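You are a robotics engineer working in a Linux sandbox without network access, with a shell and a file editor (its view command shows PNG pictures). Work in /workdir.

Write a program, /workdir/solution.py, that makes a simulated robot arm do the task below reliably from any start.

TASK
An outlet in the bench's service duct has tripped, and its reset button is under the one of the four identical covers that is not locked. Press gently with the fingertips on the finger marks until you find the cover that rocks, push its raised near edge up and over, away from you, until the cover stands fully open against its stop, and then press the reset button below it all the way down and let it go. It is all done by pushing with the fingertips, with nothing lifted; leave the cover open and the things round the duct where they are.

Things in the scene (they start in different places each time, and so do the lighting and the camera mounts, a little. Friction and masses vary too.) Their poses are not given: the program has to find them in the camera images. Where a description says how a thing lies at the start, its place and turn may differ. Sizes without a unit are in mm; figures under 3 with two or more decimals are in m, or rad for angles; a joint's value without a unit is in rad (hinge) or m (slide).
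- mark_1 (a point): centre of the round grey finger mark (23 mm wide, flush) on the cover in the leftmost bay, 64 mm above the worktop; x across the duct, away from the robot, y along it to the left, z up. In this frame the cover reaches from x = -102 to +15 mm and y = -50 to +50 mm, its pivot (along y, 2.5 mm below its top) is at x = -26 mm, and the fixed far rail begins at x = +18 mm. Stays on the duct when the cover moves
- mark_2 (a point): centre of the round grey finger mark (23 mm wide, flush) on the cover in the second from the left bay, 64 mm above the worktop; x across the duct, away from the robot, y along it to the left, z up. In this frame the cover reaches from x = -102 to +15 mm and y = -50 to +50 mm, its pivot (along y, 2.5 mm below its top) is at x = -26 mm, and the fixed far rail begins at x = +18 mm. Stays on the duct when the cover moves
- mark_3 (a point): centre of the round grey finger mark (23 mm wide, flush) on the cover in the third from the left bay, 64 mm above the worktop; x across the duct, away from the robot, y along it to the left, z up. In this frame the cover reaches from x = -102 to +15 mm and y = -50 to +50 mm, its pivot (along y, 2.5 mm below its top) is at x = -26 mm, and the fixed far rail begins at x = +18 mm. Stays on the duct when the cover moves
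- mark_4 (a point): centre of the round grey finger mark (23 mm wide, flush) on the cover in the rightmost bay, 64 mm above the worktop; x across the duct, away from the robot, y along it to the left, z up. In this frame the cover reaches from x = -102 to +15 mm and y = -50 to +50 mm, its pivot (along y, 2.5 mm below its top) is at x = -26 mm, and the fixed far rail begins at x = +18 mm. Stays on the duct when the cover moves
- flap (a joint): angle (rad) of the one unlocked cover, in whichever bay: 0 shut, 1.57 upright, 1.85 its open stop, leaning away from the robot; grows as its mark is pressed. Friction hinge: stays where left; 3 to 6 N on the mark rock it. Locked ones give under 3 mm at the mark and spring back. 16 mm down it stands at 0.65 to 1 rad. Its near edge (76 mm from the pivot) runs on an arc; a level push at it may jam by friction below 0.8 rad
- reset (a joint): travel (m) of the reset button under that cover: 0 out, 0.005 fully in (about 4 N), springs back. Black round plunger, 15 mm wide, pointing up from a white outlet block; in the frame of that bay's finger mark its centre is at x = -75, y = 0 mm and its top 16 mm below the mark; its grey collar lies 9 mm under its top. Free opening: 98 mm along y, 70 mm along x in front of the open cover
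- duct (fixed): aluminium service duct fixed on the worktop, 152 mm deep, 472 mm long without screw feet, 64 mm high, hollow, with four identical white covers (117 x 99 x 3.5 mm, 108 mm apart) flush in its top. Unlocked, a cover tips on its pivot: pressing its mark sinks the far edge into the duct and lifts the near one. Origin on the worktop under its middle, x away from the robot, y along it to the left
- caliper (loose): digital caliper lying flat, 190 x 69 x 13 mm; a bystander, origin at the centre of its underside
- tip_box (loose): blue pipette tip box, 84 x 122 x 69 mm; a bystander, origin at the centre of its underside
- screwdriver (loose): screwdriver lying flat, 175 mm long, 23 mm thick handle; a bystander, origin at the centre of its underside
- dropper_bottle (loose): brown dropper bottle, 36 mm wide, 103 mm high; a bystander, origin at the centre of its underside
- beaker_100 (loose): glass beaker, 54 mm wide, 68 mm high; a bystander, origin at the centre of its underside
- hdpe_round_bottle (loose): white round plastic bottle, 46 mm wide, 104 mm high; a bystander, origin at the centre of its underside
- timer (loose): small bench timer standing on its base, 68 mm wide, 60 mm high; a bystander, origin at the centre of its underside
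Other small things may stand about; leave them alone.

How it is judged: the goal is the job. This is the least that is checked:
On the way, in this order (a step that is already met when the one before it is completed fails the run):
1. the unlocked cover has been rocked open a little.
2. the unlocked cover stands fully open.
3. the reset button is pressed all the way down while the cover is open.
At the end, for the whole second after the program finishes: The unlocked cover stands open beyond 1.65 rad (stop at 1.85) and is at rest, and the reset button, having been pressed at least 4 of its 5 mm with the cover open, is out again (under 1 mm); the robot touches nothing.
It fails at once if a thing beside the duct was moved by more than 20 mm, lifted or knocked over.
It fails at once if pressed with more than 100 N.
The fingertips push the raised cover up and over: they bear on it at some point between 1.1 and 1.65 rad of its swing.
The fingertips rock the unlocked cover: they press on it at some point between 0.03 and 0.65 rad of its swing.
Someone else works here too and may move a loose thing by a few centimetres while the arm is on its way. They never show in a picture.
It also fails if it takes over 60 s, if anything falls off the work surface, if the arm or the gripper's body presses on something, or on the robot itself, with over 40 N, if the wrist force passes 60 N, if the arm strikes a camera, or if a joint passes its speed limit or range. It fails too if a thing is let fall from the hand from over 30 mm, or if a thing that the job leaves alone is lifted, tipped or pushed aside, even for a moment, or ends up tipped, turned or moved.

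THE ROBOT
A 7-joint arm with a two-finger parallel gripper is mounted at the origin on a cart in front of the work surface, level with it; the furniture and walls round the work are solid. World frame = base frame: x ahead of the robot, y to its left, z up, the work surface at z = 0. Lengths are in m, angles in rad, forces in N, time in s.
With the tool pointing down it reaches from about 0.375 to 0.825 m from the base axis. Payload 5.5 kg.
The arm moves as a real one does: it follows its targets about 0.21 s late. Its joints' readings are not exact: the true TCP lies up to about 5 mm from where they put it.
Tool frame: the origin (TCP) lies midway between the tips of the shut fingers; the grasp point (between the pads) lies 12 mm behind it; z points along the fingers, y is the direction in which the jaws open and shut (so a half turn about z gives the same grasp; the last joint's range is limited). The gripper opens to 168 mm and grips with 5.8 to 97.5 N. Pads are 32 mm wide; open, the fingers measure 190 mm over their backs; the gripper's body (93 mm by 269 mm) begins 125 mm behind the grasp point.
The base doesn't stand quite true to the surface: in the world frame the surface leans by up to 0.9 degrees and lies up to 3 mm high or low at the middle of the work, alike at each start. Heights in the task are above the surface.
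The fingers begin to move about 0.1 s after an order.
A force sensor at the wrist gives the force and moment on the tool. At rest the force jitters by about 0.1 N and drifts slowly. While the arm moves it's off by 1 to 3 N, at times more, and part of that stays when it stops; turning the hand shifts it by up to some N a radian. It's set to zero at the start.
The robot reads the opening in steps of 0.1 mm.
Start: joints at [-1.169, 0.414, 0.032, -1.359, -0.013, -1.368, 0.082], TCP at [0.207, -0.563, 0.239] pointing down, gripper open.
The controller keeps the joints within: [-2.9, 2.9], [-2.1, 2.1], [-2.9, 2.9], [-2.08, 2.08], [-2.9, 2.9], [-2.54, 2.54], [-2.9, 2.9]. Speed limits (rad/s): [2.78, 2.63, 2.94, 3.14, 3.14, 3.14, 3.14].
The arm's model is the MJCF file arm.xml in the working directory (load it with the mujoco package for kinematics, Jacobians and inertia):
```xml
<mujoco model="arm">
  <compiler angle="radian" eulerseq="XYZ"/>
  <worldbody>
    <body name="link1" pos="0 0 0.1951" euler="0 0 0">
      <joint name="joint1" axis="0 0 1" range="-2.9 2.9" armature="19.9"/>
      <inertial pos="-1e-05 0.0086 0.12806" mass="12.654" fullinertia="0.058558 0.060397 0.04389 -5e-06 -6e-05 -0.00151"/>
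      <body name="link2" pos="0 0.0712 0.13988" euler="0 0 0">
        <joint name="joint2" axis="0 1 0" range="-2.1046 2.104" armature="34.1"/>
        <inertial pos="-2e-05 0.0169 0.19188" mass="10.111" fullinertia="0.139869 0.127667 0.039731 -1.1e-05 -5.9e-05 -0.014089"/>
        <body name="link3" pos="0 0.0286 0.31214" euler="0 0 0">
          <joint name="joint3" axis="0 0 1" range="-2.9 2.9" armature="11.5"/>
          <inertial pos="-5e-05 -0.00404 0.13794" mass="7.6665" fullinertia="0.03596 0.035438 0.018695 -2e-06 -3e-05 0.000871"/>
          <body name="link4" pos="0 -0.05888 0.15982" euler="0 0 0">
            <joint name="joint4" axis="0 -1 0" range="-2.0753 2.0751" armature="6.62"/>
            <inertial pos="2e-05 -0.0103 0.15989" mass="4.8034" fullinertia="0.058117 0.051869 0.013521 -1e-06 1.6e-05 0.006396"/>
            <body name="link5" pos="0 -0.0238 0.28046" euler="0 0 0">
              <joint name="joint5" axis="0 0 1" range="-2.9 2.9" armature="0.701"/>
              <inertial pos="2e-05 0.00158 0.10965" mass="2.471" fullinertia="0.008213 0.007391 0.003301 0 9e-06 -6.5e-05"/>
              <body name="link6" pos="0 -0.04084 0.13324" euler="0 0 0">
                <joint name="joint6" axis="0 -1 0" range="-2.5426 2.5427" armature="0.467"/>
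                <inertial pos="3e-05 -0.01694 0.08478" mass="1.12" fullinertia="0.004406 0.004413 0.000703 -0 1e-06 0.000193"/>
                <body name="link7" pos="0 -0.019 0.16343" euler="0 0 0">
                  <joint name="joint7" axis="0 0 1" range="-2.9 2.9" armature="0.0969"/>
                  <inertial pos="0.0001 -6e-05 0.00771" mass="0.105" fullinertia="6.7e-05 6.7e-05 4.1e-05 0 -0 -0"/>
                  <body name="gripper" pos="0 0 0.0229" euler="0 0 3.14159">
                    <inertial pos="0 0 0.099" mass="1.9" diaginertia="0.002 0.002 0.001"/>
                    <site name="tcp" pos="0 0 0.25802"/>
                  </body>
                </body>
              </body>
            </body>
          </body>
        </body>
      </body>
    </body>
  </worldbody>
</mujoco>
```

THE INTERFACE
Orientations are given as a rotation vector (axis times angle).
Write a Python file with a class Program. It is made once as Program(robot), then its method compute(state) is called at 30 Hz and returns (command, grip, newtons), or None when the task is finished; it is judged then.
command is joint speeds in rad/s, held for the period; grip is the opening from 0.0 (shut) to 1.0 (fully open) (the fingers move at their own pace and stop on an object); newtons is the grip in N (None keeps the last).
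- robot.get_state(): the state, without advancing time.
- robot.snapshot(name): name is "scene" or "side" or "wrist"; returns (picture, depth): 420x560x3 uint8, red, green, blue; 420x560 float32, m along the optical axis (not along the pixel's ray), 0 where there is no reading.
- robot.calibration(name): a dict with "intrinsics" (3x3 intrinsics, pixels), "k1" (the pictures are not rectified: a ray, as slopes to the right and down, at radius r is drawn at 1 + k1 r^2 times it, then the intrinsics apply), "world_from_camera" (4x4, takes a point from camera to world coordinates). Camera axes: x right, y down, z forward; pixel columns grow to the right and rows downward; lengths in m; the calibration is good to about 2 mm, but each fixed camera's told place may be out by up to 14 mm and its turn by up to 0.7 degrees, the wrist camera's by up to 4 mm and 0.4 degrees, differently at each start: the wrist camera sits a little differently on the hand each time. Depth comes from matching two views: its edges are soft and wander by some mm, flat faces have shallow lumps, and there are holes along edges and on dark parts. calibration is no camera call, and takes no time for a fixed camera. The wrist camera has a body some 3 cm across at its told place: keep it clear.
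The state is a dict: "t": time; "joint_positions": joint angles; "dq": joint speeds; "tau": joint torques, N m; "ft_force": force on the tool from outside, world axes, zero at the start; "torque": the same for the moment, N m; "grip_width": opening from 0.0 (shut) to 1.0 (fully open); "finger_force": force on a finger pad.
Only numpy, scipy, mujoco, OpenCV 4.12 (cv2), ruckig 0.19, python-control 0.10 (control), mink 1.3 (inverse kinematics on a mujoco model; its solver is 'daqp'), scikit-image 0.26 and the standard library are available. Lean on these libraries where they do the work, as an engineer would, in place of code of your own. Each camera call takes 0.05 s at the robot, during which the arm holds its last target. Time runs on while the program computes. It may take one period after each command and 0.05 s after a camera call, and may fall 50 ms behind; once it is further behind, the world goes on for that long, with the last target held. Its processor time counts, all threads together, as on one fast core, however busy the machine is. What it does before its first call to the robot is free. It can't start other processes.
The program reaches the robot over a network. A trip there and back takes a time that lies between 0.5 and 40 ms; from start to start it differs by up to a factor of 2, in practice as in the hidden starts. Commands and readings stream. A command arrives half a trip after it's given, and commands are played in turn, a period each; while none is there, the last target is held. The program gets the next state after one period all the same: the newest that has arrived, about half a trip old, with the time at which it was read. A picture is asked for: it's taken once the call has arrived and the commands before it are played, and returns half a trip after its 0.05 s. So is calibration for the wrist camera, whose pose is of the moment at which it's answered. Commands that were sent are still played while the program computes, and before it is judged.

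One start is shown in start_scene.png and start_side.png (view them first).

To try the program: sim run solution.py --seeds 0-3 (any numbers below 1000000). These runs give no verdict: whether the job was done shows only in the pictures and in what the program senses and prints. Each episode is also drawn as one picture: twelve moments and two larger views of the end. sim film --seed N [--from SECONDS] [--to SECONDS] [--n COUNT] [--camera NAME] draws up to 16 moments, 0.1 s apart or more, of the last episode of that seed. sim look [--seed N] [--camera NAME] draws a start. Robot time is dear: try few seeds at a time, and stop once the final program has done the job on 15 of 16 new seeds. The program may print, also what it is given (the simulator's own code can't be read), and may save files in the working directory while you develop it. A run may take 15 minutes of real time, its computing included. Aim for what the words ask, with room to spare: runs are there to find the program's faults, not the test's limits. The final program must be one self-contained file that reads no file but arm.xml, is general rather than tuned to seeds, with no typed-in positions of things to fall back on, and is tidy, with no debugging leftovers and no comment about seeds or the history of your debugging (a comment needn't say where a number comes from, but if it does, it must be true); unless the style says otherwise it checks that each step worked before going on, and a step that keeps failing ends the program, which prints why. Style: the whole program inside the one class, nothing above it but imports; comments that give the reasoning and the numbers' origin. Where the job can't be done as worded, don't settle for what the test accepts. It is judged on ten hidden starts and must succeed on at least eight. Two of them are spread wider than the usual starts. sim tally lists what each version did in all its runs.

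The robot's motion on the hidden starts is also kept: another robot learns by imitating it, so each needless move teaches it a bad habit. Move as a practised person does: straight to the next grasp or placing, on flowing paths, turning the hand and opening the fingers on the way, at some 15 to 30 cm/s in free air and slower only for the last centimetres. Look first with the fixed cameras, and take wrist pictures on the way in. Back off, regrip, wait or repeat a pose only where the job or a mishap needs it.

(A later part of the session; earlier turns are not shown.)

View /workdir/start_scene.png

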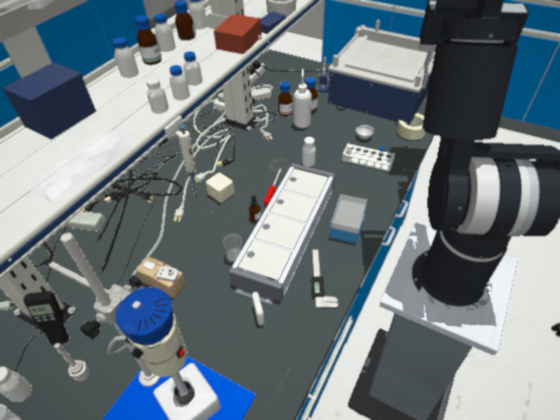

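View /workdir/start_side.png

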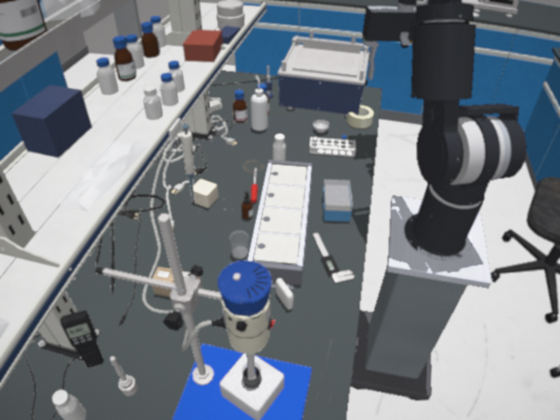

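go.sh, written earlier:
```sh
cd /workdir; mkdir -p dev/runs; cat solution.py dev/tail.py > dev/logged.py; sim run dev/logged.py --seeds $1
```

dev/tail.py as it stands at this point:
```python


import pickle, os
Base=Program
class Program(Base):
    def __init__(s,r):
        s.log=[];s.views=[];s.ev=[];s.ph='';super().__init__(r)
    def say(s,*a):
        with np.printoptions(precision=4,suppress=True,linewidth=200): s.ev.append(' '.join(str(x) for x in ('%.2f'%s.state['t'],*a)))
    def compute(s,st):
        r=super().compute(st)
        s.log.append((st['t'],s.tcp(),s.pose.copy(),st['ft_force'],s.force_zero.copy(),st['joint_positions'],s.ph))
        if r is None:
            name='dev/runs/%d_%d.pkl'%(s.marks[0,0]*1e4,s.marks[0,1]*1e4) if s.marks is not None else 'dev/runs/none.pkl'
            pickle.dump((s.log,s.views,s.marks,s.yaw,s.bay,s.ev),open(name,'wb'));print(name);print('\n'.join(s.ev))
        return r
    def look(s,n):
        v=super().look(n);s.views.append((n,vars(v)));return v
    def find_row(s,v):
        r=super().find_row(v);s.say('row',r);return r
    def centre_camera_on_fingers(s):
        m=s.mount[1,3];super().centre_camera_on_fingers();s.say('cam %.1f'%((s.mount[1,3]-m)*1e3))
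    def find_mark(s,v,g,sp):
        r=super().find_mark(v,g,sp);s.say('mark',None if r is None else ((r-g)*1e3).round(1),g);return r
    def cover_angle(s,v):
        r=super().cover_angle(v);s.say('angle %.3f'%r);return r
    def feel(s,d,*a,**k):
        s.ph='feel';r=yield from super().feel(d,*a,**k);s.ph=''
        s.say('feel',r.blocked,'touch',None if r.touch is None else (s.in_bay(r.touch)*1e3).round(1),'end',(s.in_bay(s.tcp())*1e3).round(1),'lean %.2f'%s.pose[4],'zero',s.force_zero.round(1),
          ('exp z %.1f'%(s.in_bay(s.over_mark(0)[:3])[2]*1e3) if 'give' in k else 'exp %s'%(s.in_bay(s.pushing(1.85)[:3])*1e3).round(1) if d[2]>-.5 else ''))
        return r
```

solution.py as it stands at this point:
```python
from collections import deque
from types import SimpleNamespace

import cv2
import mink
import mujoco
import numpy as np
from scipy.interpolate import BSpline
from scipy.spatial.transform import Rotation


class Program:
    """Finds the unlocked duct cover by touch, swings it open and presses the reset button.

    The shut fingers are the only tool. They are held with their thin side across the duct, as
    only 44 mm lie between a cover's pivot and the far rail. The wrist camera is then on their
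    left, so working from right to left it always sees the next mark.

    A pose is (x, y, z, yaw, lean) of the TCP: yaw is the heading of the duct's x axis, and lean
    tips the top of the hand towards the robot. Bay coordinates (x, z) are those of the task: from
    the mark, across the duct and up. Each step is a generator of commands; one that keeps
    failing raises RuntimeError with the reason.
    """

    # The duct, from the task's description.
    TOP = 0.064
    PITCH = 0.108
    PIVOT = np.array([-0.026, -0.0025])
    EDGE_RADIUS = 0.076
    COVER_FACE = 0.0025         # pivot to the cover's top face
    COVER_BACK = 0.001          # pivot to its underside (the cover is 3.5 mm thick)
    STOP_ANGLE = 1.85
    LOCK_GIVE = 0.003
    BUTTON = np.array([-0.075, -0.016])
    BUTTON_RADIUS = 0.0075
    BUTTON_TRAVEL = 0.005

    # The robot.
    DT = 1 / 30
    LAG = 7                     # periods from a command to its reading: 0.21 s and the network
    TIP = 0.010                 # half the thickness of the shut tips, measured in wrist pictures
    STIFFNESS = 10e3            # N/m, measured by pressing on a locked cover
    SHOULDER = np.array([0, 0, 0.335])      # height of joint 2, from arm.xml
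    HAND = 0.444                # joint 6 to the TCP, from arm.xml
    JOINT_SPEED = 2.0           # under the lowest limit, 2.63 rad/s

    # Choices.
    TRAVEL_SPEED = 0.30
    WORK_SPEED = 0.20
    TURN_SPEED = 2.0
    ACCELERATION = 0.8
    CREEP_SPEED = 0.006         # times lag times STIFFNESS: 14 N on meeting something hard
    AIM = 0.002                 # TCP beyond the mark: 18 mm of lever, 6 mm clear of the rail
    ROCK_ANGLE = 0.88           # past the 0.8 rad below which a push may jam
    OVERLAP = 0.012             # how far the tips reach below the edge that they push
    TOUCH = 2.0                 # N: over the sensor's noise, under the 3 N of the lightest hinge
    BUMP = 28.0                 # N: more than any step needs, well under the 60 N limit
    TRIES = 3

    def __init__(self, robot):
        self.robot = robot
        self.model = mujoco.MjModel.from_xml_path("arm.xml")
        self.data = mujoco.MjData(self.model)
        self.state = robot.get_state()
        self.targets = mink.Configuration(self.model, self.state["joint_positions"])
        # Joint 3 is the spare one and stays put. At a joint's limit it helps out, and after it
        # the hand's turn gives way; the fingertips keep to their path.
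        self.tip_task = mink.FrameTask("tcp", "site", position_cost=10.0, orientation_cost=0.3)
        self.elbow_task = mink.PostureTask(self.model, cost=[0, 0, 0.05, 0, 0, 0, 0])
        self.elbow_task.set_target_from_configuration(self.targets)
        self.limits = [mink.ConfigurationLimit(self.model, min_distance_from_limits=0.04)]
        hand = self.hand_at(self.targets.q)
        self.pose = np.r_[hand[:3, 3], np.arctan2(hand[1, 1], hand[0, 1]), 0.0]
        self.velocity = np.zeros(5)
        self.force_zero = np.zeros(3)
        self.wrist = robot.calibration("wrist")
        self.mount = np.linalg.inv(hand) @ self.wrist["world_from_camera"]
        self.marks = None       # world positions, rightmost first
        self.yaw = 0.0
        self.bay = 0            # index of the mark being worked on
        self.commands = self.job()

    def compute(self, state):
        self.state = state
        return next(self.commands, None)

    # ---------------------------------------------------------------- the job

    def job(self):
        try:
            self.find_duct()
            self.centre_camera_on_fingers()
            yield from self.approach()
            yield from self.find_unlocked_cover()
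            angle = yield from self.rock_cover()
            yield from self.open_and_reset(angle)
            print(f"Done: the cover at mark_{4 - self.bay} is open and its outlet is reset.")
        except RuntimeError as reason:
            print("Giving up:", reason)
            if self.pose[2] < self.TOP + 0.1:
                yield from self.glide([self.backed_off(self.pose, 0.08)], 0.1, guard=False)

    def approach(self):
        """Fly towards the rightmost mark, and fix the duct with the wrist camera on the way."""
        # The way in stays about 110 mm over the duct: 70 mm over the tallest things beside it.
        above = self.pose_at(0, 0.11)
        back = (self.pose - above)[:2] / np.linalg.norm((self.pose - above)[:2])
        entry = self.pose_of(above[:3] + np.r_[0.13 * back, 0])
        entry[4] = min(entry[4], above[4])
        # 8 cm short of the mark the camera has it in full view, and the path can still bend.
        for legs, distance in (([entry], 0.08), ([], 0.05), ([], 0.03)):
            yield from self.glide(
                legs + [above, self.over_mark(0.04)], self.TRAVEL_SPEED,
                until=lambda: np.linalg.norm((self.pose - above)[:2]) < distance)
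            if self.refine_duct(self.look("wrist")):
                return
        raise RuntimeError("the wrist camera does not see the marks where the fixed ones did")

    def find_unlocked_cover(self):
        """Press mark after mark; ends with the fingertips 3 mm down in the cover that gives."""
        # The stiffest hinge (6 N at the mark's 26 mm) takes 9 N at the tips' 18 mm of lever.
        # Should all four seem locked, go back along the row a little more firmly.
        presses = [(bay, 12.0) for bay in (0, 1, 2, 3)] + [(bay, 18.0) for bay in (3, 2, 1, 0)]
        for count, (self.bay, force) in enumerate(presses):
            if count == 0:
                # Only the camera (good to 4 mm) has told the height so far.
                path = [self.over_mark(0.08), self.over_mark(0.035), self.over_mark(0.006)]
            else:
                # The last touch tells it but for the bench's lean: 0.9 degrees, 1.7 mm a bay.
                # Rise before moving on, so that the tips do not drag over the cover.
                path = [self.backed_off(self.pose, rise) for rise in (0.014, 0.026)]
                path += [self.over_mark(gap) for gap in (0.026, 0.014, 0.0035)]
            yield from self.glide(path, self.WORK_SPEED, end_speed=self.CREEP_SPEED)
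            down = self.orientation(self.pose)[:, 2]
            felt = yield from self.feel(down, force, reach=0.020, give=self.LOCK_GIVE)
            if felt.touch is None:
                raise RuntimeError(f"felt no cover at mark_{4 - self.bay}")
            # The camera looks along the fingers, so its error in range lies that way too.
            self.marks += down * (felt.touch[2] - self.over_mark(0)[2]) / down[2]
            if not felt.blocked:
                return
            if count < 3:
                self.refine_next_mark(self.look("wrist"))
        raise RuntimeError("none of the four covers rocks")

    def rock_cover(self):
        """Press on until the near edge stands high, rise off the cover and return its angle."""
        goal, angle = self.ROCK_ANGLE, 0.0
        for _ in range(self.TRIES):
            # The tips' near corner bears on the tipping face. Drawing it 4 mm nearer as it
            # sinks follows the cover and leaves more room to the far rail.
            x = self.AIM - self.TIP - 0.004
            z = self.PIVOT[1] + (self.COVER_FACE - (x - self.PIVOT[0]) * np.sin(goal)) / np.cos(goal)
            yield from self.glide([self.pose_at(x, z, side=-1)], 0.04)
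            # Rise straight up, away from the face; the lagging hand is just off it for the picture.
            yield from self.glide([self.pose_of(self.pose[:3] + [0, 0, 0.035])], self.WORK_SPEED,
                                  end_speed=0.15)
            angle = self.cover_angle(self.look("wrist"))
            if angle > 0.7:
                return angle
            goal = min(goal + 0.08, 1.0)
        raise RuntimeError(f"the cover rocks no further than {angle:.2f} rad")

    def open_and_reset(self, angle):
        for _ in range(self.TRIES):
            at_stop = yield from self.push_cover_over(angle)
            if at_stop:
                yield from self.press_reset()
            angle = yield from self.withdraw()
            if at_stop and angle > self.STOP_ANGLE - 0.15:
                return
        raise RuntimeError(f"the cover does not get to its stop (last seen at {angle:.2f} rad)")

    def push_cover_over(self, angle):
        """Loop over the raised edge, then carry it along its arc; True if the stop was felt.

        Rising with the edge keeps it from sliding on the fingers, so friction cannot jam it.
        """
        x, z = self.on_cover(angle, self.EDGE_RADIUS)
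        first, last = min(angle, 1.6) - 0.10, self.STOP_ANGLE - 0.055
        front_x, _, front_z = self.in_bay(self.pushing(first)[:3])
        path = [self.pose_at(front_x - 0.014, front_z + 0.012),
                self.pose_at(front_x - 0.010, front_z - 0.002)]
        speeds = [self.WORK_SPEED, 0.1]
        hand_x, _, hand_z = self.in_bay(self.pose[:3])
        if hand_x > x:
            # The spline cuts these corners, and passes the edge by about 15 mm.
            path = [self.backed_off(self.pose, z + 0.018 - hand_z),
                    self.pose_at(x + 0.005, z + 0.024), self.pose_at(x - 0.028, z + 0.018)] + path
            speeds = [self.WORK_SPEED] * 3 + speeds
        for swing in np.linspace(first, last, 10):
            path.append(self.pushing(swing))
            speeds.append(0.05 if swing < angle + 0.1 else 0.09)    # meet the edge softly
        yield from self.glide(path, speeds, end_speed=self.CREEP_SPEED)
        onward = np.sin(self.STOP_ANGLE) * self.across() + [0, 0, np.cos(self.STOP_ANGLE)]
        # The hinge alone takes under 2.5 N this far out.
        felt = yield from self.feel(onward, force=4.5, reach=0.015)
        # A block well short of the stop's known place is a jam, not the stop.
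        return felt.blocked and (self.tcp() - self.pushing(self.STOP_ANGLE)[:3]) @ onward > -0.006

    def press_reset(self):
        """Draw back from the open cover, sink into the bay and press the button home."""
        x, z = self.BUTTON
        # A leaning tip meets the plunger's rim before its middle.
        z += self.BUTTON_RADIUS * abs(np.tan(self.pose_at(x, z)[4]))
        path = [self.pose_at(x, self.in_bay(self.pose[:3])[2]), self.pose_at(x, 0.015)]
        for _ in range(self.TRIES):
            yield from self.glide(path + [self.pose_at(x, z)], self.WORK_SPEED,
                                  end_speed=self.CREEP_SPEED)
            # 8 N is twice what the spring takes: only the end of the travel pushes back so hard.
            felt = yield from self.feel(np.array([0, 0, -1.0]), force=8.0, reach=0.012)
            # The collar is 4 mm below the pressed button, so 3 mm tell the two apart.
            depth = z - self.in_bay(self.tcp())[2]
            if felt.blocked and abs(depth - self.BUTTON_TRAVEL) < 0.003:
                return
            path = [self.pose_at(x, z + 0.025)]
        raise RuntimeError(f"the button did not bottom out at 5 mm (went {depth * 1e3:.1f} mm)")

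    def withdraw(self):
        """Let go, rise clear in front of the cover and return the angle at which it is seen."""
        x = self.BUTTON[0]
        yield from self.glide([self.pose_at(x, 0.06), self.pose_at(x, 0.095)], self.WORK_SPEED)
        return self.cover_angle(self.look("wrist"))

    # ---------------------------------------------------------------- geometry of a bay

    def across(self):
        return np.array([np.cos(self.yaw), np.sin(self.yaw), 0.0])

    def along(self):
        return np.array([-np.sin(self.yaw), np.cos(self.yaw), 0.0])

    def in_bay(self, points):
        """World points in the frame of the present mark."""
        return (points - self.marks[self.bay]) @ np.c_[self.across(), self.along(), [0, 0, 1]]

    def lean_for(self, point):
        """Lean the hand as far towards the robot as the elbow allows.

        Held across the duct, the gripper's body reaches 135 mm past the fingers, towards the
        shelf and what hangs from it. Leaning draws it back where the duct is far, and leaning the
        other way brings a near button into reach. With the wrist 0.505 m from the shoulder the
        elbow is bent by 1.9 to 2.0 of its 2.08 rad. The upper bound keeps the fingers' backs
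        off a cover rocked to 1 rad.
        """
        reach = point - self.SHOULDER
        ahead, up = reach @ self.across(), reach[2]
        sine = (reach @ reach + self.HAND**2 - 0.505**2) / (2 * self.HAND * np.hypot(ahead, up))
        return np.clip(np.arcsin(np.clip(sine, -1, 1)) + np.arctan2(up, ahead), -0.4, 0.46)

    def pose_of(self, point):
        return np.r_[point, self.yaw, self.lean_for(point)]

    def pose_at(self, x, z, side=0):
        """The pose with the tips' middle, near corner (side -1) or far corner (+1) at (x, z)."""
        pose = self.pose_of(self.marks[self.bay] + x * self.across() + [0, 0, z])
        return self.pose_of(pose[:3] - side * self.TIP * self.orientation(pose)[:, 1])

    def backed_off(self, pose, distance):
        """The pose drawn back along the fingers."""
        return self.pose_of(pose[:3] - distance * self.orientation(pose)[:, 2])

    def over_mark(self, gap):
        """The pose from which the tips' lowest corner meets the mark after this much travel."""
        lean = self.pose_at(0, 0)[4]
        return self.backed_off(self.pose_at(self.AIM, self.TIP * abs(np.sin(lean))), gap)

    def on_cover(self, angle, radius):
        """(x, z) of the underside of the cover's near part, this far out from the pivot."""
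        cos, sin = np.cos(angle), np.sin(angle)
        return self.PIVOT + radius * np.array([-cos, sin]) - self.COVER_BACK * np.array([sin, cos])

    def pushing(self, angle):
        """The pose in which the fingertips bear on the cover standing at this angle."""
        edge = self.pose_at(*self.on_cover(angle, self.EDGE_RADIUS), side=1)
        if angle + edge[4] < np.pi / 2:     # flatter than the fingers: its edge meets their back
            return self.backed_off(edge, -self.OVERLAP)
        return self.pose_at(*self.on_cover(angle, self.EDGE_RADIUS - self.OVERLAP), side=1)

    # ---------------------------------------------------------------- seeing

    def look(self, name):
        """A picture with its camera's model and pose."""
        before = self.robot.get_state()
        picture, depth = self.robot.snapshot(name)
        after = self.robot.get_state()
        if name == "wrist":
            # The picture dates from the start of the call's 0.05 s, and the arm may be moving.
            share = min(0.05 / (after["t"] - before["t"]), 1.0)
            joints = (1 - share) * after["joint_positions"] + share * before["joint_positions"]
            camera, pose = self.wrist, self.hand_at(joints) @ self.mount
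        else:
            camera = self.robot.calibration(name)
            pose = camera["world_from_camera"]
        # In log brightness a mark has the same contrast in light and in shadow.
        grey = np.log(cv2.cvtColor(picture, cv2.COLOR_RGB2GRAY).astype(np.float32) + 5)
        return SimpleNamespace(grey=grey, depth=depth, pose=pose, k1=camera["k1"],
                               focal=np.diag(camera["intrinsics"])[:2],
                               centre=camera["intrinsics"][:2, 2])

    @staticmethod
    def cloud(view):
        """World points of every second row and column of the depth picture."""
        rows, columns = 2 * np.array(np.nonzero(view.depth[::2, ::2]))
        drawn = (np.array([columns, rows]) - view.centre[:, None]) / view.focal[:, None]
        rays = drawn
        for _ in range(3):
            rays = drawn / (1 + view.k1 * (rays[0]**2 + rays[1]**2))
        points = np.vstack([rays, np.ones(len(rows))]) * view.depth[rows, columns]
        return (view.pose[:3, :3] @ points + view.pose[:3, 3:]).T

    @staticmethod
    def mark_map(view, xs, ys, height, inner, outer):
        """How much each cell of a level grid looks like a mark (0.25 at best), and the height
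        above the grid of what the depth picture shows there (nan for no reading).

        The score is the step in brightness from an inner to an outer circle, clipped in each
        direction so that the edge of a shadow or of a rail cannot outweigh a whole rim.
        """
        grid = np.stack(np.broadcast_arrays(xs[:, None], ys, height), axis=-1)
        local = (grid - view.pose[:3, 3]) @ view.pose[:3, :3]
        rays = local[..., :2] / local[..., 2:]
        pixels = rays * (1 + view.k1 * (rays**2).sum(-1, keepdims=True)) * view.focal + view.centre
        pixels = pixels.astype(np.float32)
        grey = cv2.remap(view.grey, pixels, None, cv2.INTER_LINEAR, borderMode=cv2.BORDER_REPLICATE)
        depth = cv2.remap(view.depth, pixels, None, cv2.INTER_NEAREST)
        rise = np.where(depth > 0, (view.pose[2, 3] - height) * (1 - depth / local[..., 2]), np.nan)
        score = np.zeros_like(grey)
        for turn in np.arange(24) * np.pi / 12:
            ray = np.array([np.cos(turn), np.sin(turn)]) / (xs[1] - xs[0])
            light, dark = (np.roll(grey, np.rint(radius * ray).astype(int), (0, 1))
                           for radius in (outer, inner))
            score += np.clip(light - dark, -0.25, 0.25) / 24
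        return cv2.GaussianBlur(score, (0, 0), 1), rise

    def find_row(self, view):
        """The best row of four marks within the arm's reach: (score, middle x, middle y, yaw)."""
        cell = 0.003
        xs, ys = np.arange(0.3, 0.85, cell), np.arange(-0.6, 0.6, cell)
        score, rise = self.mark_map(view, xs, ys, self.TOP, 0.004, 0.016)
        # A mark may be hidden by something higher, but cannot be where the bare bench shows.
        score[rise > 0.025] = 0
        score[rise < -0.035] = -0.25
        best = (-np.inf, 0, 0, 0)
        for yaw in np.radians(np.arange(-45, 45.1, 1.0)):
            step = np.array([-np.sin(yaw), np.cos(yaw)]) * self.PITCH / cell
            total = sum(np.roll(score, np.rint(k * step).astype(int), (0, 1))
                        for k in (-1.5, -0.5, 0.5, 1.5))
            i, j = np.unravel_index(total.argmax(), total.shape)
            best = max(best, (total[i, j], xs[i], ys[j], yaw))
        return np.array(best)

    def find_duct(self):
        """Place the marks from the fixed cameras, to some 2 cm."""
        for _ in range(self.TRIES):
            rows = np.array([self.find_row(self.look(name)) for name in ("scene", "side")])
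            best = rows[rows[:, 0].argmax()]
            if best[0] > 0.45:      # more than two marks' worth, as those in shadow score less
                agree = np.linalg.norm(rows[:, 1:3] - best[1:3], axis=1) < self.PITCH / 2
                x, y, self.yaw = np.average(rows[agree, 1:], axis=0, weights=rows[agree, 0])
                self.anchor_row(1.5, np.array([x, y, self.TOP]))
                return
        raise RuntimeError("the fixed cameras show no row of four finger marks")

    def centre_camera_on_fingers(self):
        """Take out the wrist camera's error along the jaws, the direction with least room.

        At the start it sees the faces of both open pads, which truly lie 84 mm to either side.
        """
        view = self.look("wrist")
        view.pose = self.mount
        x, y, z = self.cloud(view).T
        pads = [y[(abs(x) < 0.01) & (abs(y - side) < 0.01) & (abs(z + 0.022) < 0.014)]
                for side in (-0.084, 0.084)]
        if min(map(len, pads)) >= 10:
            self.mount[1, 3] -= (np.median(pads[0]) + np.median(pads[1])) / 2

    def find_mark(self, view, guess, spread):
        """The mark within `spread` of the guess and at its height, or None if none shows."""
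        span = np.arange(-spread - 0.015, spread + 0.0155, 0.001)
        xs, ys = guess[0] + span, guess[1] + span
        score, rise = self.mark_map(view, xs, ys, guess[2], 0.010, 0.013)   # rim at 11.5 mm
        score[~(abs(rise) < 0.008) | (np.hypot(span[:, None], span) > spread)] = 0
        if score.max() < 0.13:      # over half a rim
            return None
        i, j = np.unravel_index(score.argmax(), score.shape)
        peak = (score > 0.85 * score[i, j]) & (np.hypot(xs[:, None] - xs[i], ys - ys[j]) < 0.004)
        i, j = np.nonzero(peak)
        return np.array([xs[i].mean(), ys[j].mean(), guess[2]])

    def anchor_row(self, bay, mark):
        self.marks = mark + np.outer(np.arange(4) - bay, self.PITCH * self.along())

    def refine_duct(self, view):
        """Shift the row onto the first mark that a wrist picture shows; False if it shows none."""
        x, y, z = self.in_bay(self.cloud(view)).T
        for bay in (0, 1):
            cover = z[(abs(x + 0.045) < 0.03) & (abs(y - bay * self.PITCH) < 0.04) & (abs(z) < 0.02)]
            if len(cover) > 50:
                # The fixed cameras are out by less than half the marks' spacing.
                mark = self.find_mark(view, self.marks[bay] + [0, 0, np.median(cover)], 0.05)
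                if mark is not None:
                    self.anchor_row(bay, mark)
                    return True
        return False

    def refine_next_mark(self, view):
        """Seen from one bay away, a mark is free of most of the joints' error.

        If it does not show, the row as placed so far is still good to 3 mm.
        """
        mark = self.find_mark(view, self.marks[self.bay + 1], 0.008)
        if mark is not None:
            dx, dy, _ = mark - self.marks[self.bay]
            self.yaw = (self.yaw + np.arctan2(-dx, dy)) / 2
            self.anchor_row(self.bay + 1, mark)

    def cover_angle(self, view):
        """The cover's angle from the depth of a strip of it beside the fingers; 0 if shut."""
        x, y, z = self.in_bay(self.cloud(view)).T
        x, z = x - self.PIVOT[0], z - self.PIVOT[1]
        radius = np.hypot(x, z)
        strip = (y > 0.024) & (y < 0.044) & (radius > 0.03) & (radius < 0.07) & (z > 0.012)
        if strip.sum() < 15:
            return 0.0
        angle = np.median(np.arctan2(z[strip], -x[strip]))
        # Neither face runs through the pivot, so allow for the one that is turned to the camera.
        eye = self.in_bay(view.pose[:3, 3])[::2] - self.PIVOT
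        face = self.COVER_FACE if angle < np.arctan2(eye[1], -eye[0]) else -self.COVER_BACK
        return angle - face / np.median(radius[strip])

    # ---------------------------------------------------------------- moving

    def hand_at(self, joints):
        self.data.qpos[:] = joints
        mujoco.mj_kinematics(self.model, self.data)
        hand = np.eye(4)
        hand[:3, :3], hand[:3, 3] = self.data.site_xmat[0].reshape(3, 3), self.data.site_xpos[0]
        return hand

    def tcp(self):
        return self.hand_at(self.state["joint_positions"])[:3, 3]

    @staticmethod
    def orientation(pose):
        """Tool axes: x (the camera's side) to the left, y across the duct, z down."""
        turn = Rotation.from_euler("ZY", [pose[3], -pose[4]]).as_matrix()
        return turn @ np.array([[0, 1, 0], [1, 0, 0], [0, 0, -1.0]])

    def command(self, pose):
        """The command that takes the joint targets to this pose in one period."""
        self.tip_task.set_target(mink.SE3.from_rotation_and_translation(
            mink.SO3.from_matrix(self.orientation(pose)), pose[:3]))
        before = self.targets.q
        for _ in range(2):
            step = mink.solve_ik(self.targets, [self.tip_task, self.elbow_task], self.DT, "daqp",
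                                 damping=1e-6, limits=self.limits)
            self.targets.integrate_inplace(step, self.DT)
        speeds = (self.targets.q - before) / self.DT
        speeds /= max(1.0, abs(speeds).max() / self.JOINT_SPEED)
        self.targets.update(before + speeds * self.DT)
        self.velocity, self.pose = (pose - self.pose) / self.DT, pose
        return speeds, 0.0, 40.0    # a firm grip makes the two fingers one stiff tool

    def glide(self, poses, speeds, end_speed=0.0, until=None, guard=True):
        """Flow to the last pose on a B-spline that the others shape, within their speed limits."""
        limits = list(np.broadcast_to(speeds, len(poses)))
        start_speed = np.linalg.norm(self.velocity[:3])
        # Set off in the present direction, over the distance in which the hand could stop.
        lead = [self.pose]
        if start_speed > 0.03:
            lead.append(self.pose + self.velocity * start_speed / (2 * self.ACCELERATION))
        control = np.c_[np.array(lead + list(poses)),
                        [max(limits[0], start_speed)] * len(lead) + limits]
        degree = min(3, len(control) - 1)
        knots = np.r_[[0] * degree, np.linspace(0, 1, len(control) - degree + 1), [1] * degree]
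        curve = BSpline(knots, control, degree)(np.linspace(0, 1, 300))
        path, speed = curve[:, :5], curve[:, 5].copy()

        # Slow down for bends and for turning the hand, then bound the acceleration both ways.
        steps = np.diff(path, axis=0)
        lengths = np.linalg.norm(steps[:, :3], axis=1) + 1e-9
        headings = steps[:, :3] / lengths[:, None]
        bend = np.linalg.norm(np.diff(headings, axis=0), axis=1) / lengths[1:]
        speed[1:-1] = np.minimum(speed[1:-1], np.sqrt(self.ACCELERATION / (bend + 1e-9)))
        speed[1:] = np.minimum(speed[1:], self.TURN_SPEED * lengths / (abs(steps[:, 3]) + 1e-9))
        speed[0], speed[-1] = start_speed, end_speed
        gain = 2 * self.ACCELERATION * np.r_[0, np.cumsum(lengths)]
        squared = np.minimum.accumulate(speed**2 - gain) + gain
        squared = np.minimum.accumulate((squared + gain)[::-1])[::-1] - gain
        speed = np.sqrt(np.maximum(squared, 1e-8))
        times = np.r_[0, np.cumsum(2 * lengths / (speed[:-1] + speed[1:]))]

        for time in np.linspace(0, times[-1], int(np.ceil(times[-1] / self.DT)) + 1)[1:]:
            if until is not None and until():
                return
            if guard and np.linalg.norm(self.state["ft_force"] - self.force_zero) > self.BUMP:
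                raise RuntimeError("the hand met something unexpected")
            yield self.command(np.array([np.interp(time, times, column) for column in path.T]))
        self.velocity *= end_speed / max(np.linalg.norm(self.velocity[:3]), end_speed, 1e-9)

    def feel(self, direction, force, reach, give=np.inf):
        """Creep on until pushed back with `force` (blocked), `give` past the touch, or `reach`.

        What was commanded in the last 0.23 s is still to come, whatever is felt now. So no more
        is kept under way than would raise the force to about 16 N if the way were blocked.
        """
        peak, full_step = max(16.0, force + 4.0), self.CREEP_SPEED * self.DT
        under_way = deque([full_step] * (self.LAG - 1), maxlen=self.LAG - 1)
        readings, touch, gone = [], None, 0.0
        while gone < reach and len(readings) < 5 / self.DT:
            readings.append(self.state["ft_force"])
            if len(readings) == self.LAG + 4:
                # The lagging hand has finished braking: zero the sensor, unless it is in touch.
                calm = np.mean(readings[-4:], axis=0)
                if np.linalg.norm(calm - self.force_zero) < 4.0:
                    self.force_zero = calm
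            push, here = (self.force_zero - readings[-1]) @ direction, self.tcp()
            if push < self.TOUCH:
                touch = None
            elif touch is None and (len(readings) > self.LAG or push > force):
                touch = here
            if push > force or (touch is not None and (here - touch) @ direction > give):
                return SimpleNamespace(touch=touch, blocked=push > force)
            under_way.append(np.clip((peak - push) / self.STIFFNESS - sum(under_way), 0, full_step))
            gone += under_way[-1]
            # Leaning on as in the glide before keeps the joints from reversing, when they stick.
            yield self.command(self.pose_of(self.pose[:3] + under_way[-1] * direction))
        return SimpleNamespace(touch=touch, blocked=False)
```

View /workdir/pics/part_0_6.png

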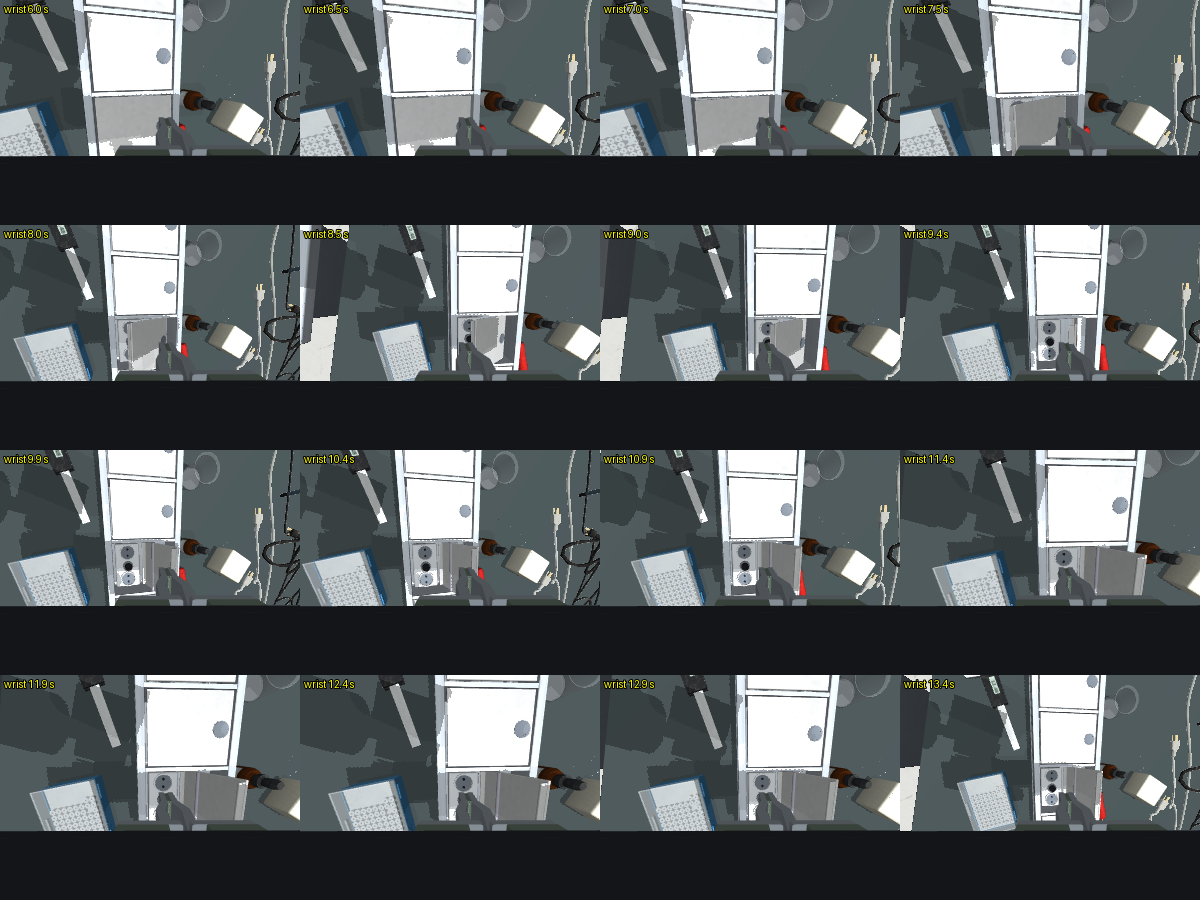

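```bash
cd /workdir; python - <<'E'
exec(open('dev/ed.py').read())
rep("""    ROCK_ANGLE = 0.88           # past the 0.8 rad below which a push may jam
""","""    ROCK_ANGLE = 0.95           # the hand falls up to 0.1 rad short; below 0.8 a push may jam
""")
rep("""        self.force_zero = np.zeros(3)
""","""        self.force_zero = np.zeros(3)
        self.forces = deque(maxlen=12)      # the latest readings
""")
rep("""        self.state = state
""","""        self.state = state
        self.forces.append(state["ft_force"])
""")
rep("""            if self.refine_duct(self.look("wrist")):
""","""            if self.refine_duct(self.look("wrist")):
                self.force_zero = np.median(self.forces, axis=0)    # turning the hand shifts it
""")
between("        goal, angle = self.ROCK_ANGLE","    def push_cover_over",'''        # No further than 1.02 rad: there the cover meets the fingers' backs at their full lean.
        for goal in np.linspace(self.ROCK_ANGLE, 1.02, self.TRIES):
            # The tips' near corner bears on the tipping face. Drawing it 4 mm nearer as it
            # sinks follows the cover and leaves more room to the far rail.
            x = self.AIM - self.TIP - 0.004
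            lever = x - self.PIVOT[0]
            z = self.PIVOT[1] + (self.COVER_FACE - lever * np.sin(goal)) / np.cos(goal)
            yield from self.glide([self.pose_at(x, z, side=-1)], 0.04)
            # Rise straight up, away from the face; the lagging hand is just off it for the picture.
            yield from self.glide([self.pose_of(self.pose[:3] + [0, 0, 0.035])], self.WORK_SPEED,
                                  end_speed=0.15)
            angle = self.cover_angle(self.look("wrist"), felt=goal - 0.05)
            if angle > self.LEAST_ANGLE:
                return angle
        raise RuntimeError(f"the cover rocks no further than {angle:.2f} rad")

    def open_and_reset(self, angle):
        """Push the cover to its stop, press the button, and look that the cover is still open."""
        for _ in range(self.TRIES):
            at_stop = yield from self.push_cover_over(angle)
            if at_stop:
                yield from self.press_reset()
            yield from self.withdraw()
            angle = self.cover_angle(self.look("wrist"), felt=self.STOP_ANGLE if at_stop else 1.6)
            if at_stop and angle > self.STOP_ANGLE - 0.15:
                return
            if angle < self.LEAST_ANGLE:
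                break
        raise RuntimeError(f"the cover does not stay at its stop (it stands at {angle:.2f} rad)")

''')
rep("""    OVERLAP =""","""    LEAST_ANGLE = 0.7           # lower than this, the tips have too little room under the edge
    OVERLAP =""")
rep("        if hand_x > x:","        if hand_x > x - 0.02:")
between("        onward = np.sin","    def press_reset",'''        # The hinge alone takes under 2.5 N this far out.
        felt = yield from self.feel(self.across(), force=4.5, reach=0.015)
        # A block well short of the stop's known place is a jam, not the stop.
        short = (self.pushing(self.STOP_ANGLE)[:3] - self.tcp()) @ self.across()
        return felt.blocked and short < 0.006

''')
rep('''"""Let go, rise clear in front of the cover and return the angle at which it is seen."""''','''"""Let go and rise clear in front of the cover."""''')
rep("""self.pose_at(x, 0.095)], self.WORK_SPEED)
        return self.cover_angle(self.look("wrist"))
""","""self.pose_at(x, 0.095)], self.WORK_SPEED)
""")
between("    def cover_angle","        # Neither face",'''    def cover_angle(self, view, felt):
        """The cover's angle, from the depth of a strip of it between the fingers and the camera.

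        Seen edge-on it gives no depth; then the angle at which the fingers left it stands in.
        """
        x, y, z = self.in_bay(self.cloud(view)).T
        x, z = x - self.PIVOT[0], z - self.PIVOT[1]
        radius, angles = np.hypot(x, z), np.arctan2(z, -x)
        # Within these angles neither the outlet nor the far rail is taken for the cover.
        strip = (abs(y - 0.034) < 0.01) & (abs(radius - 0.05) < 0.02) & (abs(angles - 1.05) < 1.1)
        if strip.sum() < 15:
            return felt
        angle = np.median(angles[strip])
''')
between("        readings, touch, gone","            under_way.append",'''        touch, gone, settled = None, 0.0, self.LAG + 3
        for count in range(round(5 / self.DT)):
            if count == settled:
                # The lagging hand has finished braking: zero the sensor, unless it is in touch.
                calm = np.mean(list(self.forces)[-4:], axis=0)
                if abs((calm - self.force_zero) @ direction) < 3.5:
                    self.force_zero = calm
            push, here = (self.force_zero - self.forces[-1]) @ direction, self.tcp()
            # While the hand brakes the sensor is off by some N, so only a hard push counts.
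            blocked = push > (force if count >= settled else max(force, 12.0))
            if push < self.TOUCH:
                touch = None
            elif touch is None and (count >= self.LAG or blocked):
                touch = here
            if blocked or (touch is not None and (here - touch) @ direction > give):
                return SimpleNamespace(touch=touch, blocked=blocked)
            if gone > reach:
                break
''')
rep("""            if felt.touch is None:
                raise RuntimeError(f"felt no cover at mark_{4 - self.bay}")""","""            if felt.touch is None:
                raise RuntimeError(f"felt no cover at mark_{4 - self.bay}")""")
save()
t=open('dev/tail.py').read()
t=t.replace("""    def cover_angle(s,v):
        r=super().cover_angle(v);s.say('angle %.3f'%r);return r""","""    def cover_angle(s,v,felt):
        r=super().cover_angle(v,felt);x,y,z=s.in_bay(s.cloud(v)).T;x=x+.026;z=z+.0025;an=np.arctan2(z,-x);m=(abs(y-.034)<.01)&(abs(np.hypot(x,z)-.05)<.02)&(abs(an-1.05)<1.1)
        s.say('angle %.3f'%r,'n',m.sum(),np.percentile(an[m],[10,90]).round(2) if m.any() else '');return r
    def mark_map(s,*a):
        r=Base.mark_map(*a);s.lastmap=r[0];return r""")
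t=t.replace("((r-g)*1e3).round(1),g)","((r-g)*1e3).round(1),g,'score %.2f'%s.lastmap.max(),'dt %.3f'%s.dtl)")
t=t.replace("v=super().look(n);","a=s.robot.get_state();v=super().look(n);s.dtl=s.robot.get_state()['t']-a['t'];")
t=t.replace("'lean %.2f'%s.pose[4],","'lean %.2f'%s.pose[4],").replace("s.say('feel',r.blocked,'touch',","s.say('feel',r.blocked,'touch',")
open('dev/tail.py','w').write(t)
E
bash dev/go.sh 7-12
```

```text
seed 7: ran (12.88 s)
  peaks (forces smoothed over 0.04 s; joint_speed as a share of its limit): {'wrist_N': 18.08, 'joint_speed': 0.39}
  printed:
    Done: the cover at mark_4 is open and its outlet is reset.
    dev/runs/5551_-1634.pkl
    0.01 row [0.9068 0.534  0.009  0.0175]
    0.01 row [0.9064 0.555  0.006  0.0349]
    0.01 cam 1.1
    1.91 mark [ 6.5 -9.   0. ] [ 0.5487 -0.1544  0.059 ] score 0.21 dt 0.058
    4.67 feel False touch [ 2.5 -0.2  2.8] end [ 3.3 -0.2 -0.2] lean 0.24 zero [-0.5 -0.4 -0.5] exp z 2.4
    5.43 angle 0.873 n 308 [0.9  0.96]
    8.62 feel True touch [-17.8  -0.5  58. ] end [-17.7  -0.4  57.9] lean 0.25 zero [-1.  -0.1  0.5] exp [-19.    0.   56.6]
    10.69 feel True touch [-74.   -0.4 -17.5] end [-74.   -0.3 -21. ] lean 0.06 zero [-0.7 -0.1 -0.2] 
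    11.53 angle 1.874 n 140 [1.84 1.87]
seed 8: ran (16.28 s)
  peaks (forces smoothed over 0.04 s; joint_speed as a share of its limit): {'wrist_N': 18.47, 'joint_speed': 0.34}
  printed:
    Done: the cover at mark_2 is open and its outlet is reset.
    dev/runs/4854_-557.pkl
    0.01 row [ 0.9199  0.531   0.093  -0.1745]
    0.01 row [ 0.8492  0.513   0.078  -0.192 ]
    0.01 cam 1.3
    2.01 mark [-6. 20.  0.] [ 0.4929 -0.0735  0.0607] score 0.17 dt 0.058
    4.27 feel True touch [2.5 0.2 0.8] end [2.6 0.2 0.3] lean 0.04 zero [ 1.1  1.2 -0.2] exp z 0.3
    4.27 mark [-1.5 -1.5  0. ] [0.5065 0.0527 0.0612] score 0.18 dt 0.067
    6.20 feel True touch [ 2.5 -0.2  2.3] end [ 2.6 -0.2  1.6] lean 0.08 zero [ 0.9  0.9 -0.5] exp z 0.7
    6.20 mark [-1.5 -0.5  0. ] [0.5239 0.1575 0.0627] score 0.19 dt 0.067
    8.60 feel False touch [2.6 0.4 3.2] end [ 2.6  0.7 -0. ] lean 0.18 zero [ 1.   1.1 -0.2] exp z 1.7
    9.37 angle 0.950 n 284 [0.98 1.02]
    12.16 feel True touch [-19.7   0.5  58.6] end [-19.6   0.5  58.5] lean 0.20 zero [0.6 1.1 0.9] exp [-19.1   0.   57.1]
    14.09 feel True touch [-74.3   0.6 -16.7] end [-74.4   0.6 -20.7] lean -0.01 zero [ 1.2  1.1 -0.5] 
    14.93 angle 1.841 n 124 [1.8  1.84]
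seed 9: ran (18.27 s)
  peaks (forces smoothed over 0.04 s; joint_speed as a share of its limit): {'wrist_N': 18.41, 'joint_speed': 0.35}
  printed:
    Done: the cover at mark_1 is open and its outlet is reset.
    dev/runs/5817_-1254.pkl
    0.01 row [0.8231 0.564  0.045  0.0524]
    0.01 row [0.5515 0.57   0.069  0.0698]
    0.01 cam -1.7
    2.13 mark [  7.6 -15.2   0. ] [ 0.576  -0.1071  0.0591] score 0.17 dt 0.058
    4.29 feel True touch [ 2.3 -0.2  3.7] end [ 2.4 -0.2  3.1] lean 0.28 zero [-0.7  0.2 -0.4] exp z 2.7
    4.29 mark [-1.5 -2.5  0. ] [ 0.5769 -0.0145  0.0601] score 0.18 dt 0.067
    6.22 feel True touch [ 2.5 -0.4  3.6] end [ 2.5 -0.4  3. ] lean 0.23 zero [-0.7 -0.2 -0.6] exp z 2.2
    6.22 mark [-0.6 -0.2  0. ] [0.5678 0.0907 0.0615] score 0.18 dt 0.058
    8.05 feel True touch [ 1.4 -0.7  3.8] end [ 1.5 -0.7  3.2] lean 0.22 zero [-0.9  0.1 -0.5] exp z 2.2
    8.05 mark [-0.5 -0.5  0. ] [0.5593 0.1983 0.0632] score 0.18 dt 0.067
    10.38 feel False touch [ 2.6 -0.3  4.4] end [ 2.8 -0.1  1.2] lean 0.27 zero [-1.   0.  -0.8] exp z 2.7
    11.15 angle 0.957 n 228 [0.99 1.03]
    14.01 feel True touch [-18.9   0.4  57.8] end [-18.8   0.3  57.7] lean 0.28 zero [-1.4  0.1  0.2] exp [-18.9  -0.   56.3]
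    16.07 feel True touch [-74.2   0.4 -17.3] end [-74.2   0.4 -20.7] lean 0.09 zero [-0.6  0.5 -0.3] 
    16.91 angle 1.848 n 130 [1.81 1.84]
seed 10: ran (16.08 s)
  peaks (forces smoothed over 0.04 s; joint_speed as a share of its limit): {'wrist_N': 17.69, 'joint_speed': 0.31}
  printed:
    Done: the cover at mark_2 is open and its outlet is reset.
    dev/runs/5167_-1071.pkl
    0.01 row [ 0.945   0.561   0.057  -0.2618]
    0.01 row [ 0.8613  0.561   0.075  -0.2443]
    0.01 cam 3.1
    2.02 mark [ -3.  -14.5   0. ] [ 0.5204 -0.0912  0.0576] score 0.20 dt 0.058
    3.88 feel True touch [2.3 0.4 3.8] end [2.3 0.5 3.4] lean 0.12 zero [ 0.3 -0.5 -0.2] exp z 1.1
    3.88 mark [ 1.4 -1.2  0. ] [ 0.5441 -0.0011  0.0603] score 0.20 dt 0.058
    5.80 feel True touch [ 2.6 -0.   3. ] end [ 2.7 -0.   2.5] lean 0.16 zero [ 0.4 -0.6 -0.4] exp z 1.6
    5.80 mark [-1.2 -0.4  0. ] [0.5732 0.1021 0.0617] score 0.20 dt 0.058
    8.16 feel False touch [2.3 0.4 4.3] end [2.5 0.8 1.1] lean 0.26 zero [ 0.6 -0.7 -0.5] exp z 2.6
    8.93 angle 0.967 n 244 [1.   1.03]
    11.88 feel True touch [-18.2   0.2  57.7] end [-18.1   0.2  57.7] lean 0.28 zero [-0.1  0.2  0.3] exp [-18.9   0.   56.4]
    13.88 feel True touch [-74.2   0.6 -16.7] end [-74.2   0.6 -20.4] lean 0.08 zero [ 0.8 -0.4 -0.1] 
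    14.72 angle 1.892 n 122 [1.85 1.89]
seed 11: ran (15.88 s)
  peaks (forces smoothed over 0.04 s; joint_speed as a share of its limit): {'wrist_N': 18.04, 'joint_speed': 0.43}
  printed:
    Done: the cover at mark_2 is open and its outlet is reset.
    dev/runs/5450_-1851.pkl
    0.01 row [ 0.9441  0.54   -0.024  -0.0175]
    0.01 row [ 0.8816  0.567  -0.024   0.    ]
    0.01 cam -1.3
    1.84 mark [-5.5  7.   0. ] [ 0.5516 -0.186   0.0566] score 0.19 dt 0.067
    3.74 feel True touch [ 2.  -0.2  4.9] end [ 2.1 -0.2  4.4] lean 0.23 zero [0.2 0.4 0.1] exp z 2.2
    3.74 mark [ 0.4 -5.8  0. ] [ 0.5464 -0.071   0.0592] score 0.21 dt 0.067
    5.64 feel True touch [ 2.5 -0.4  3.1] end [ 2.6 -0.4  2.5] lean 0.17 zero [-0.4  0.4 -0.2] exp z 1.7
    5.64 mark [-1.2 -0.4  0. ] [0.5478 0.0312 0.0606] score 0.21 dt 0.058
    8.00 feel False touch [ 2.3 -0.3  3.1] end [2.8 0.  0. ] lean 0.16 zero [-0.1  0.5 -0.3] exp z 1.6
    8.77 angle 0.824 n 332 [0.86 0.89]
    11.72 feel True touch [-19.9  -0.4  58.8] end [-19.7  -0.4  58.7] lean 0.17 zero [-0.2  0.3  0.8] exp [-19.1   0.   57.4]
    13.69 feel True touch [-74.1   0.2 -16.6] end [-74.1   0.2 -20.8] lean -0.02 zero [ 0.3  0.4 -0.2] 
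    14.53 angle 1.856 n 112 [1.81 1.85]
seed 12: ran (18.45 s)
  peaks (forces smoothed over 0.04 s; joint_speed as a share of its limit): {'wrist_N': 17.22, 'joint_speed': 0.41}
  printed:
    Done: the cover at mark_1 is open and its outlet is reset.
    dev/runs/5423_-1271.pkl
    0.01 row [0.9628 0.519  0.024  0.1571]
    0.01 row [0.9519 0.525  0.033  0.1571]
    0.01 cam 0.6
    2.00 mark [-5.5  8.   0. ] [ 0.5473 -0.1315  0.0606] score 0.21 dt 0.067
    4.40 feel True touch [ 2.7 -0.2  1.3] end [ 2.8 -0.2  0.8] lean 0.20 zero [ 0.3 -0.1 -0.3] exp z 1.9
    4.40 mark [ 1. -3.  0.] [ 0.525  -0.0168  0.0601] score 0.21 dt 0.067
    6.30 feel True touch [ 2.5 -0.5  2.8] end [ 2.6 -0.5  2. ] lean 0.12 zero [ 0.1  0.1 -0.4] exp z 1.1
    6.30 mark [-0.5 -0.5  0. ] [0.5092 0.0868 0.0617] score 0.21 dt 0.067
    8.23 feel True touch [ 2.4 -0.3  2.4] end [ 2.5 -0.3  1.8] lean 0.10 zero [ 0.3 -0.1 -0.1] exp z 0.9
    8.23 mark [-0.2 -0.2  0. ] [0.4916 0.193  0.0633] score 0.21 dt 0.058
    10.56 feel False touch [ 2.2 -0.4  2.7] end [ 2.4 -0.2 -0.4] lean 0.12 zero [ 0.4  0.2 -0.2] exp z 1.2
    11.32 angle 0.908 n 330 [0.93 1.  ]
    14.19 feel True touch [-20.    0.4  59.2] end [-19.9   0.4  59.1] lean 0.14 zero [-0.4 -0.3  0.8] exp [-19.2  -0.   57.7]
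    16.23 feel True touch [-74.2   0.4 -16.7] end [-74.2   0.3 -20.9] lean -0.06 zero [ 0.2  0.1 -0.4] 
    17.09 angle 1.828 n 123 [1.77 1.82]
seed 7 drawn, picture: /workdir/pics/film_14_7.png
seed 8 drawn, picture: /workdir/pics/film_14_8.png
seed 9 drawn, picture: /workdir/pics/film_14_9.png
seed 10 drawn, picture: /workdir/pics/film_14_10.png
seed 11 drawn, picture: /workdir/pics/film_14_11.png
seed 12 drawn, picture: /workdir/pics/film_14_12.png
6 run
```

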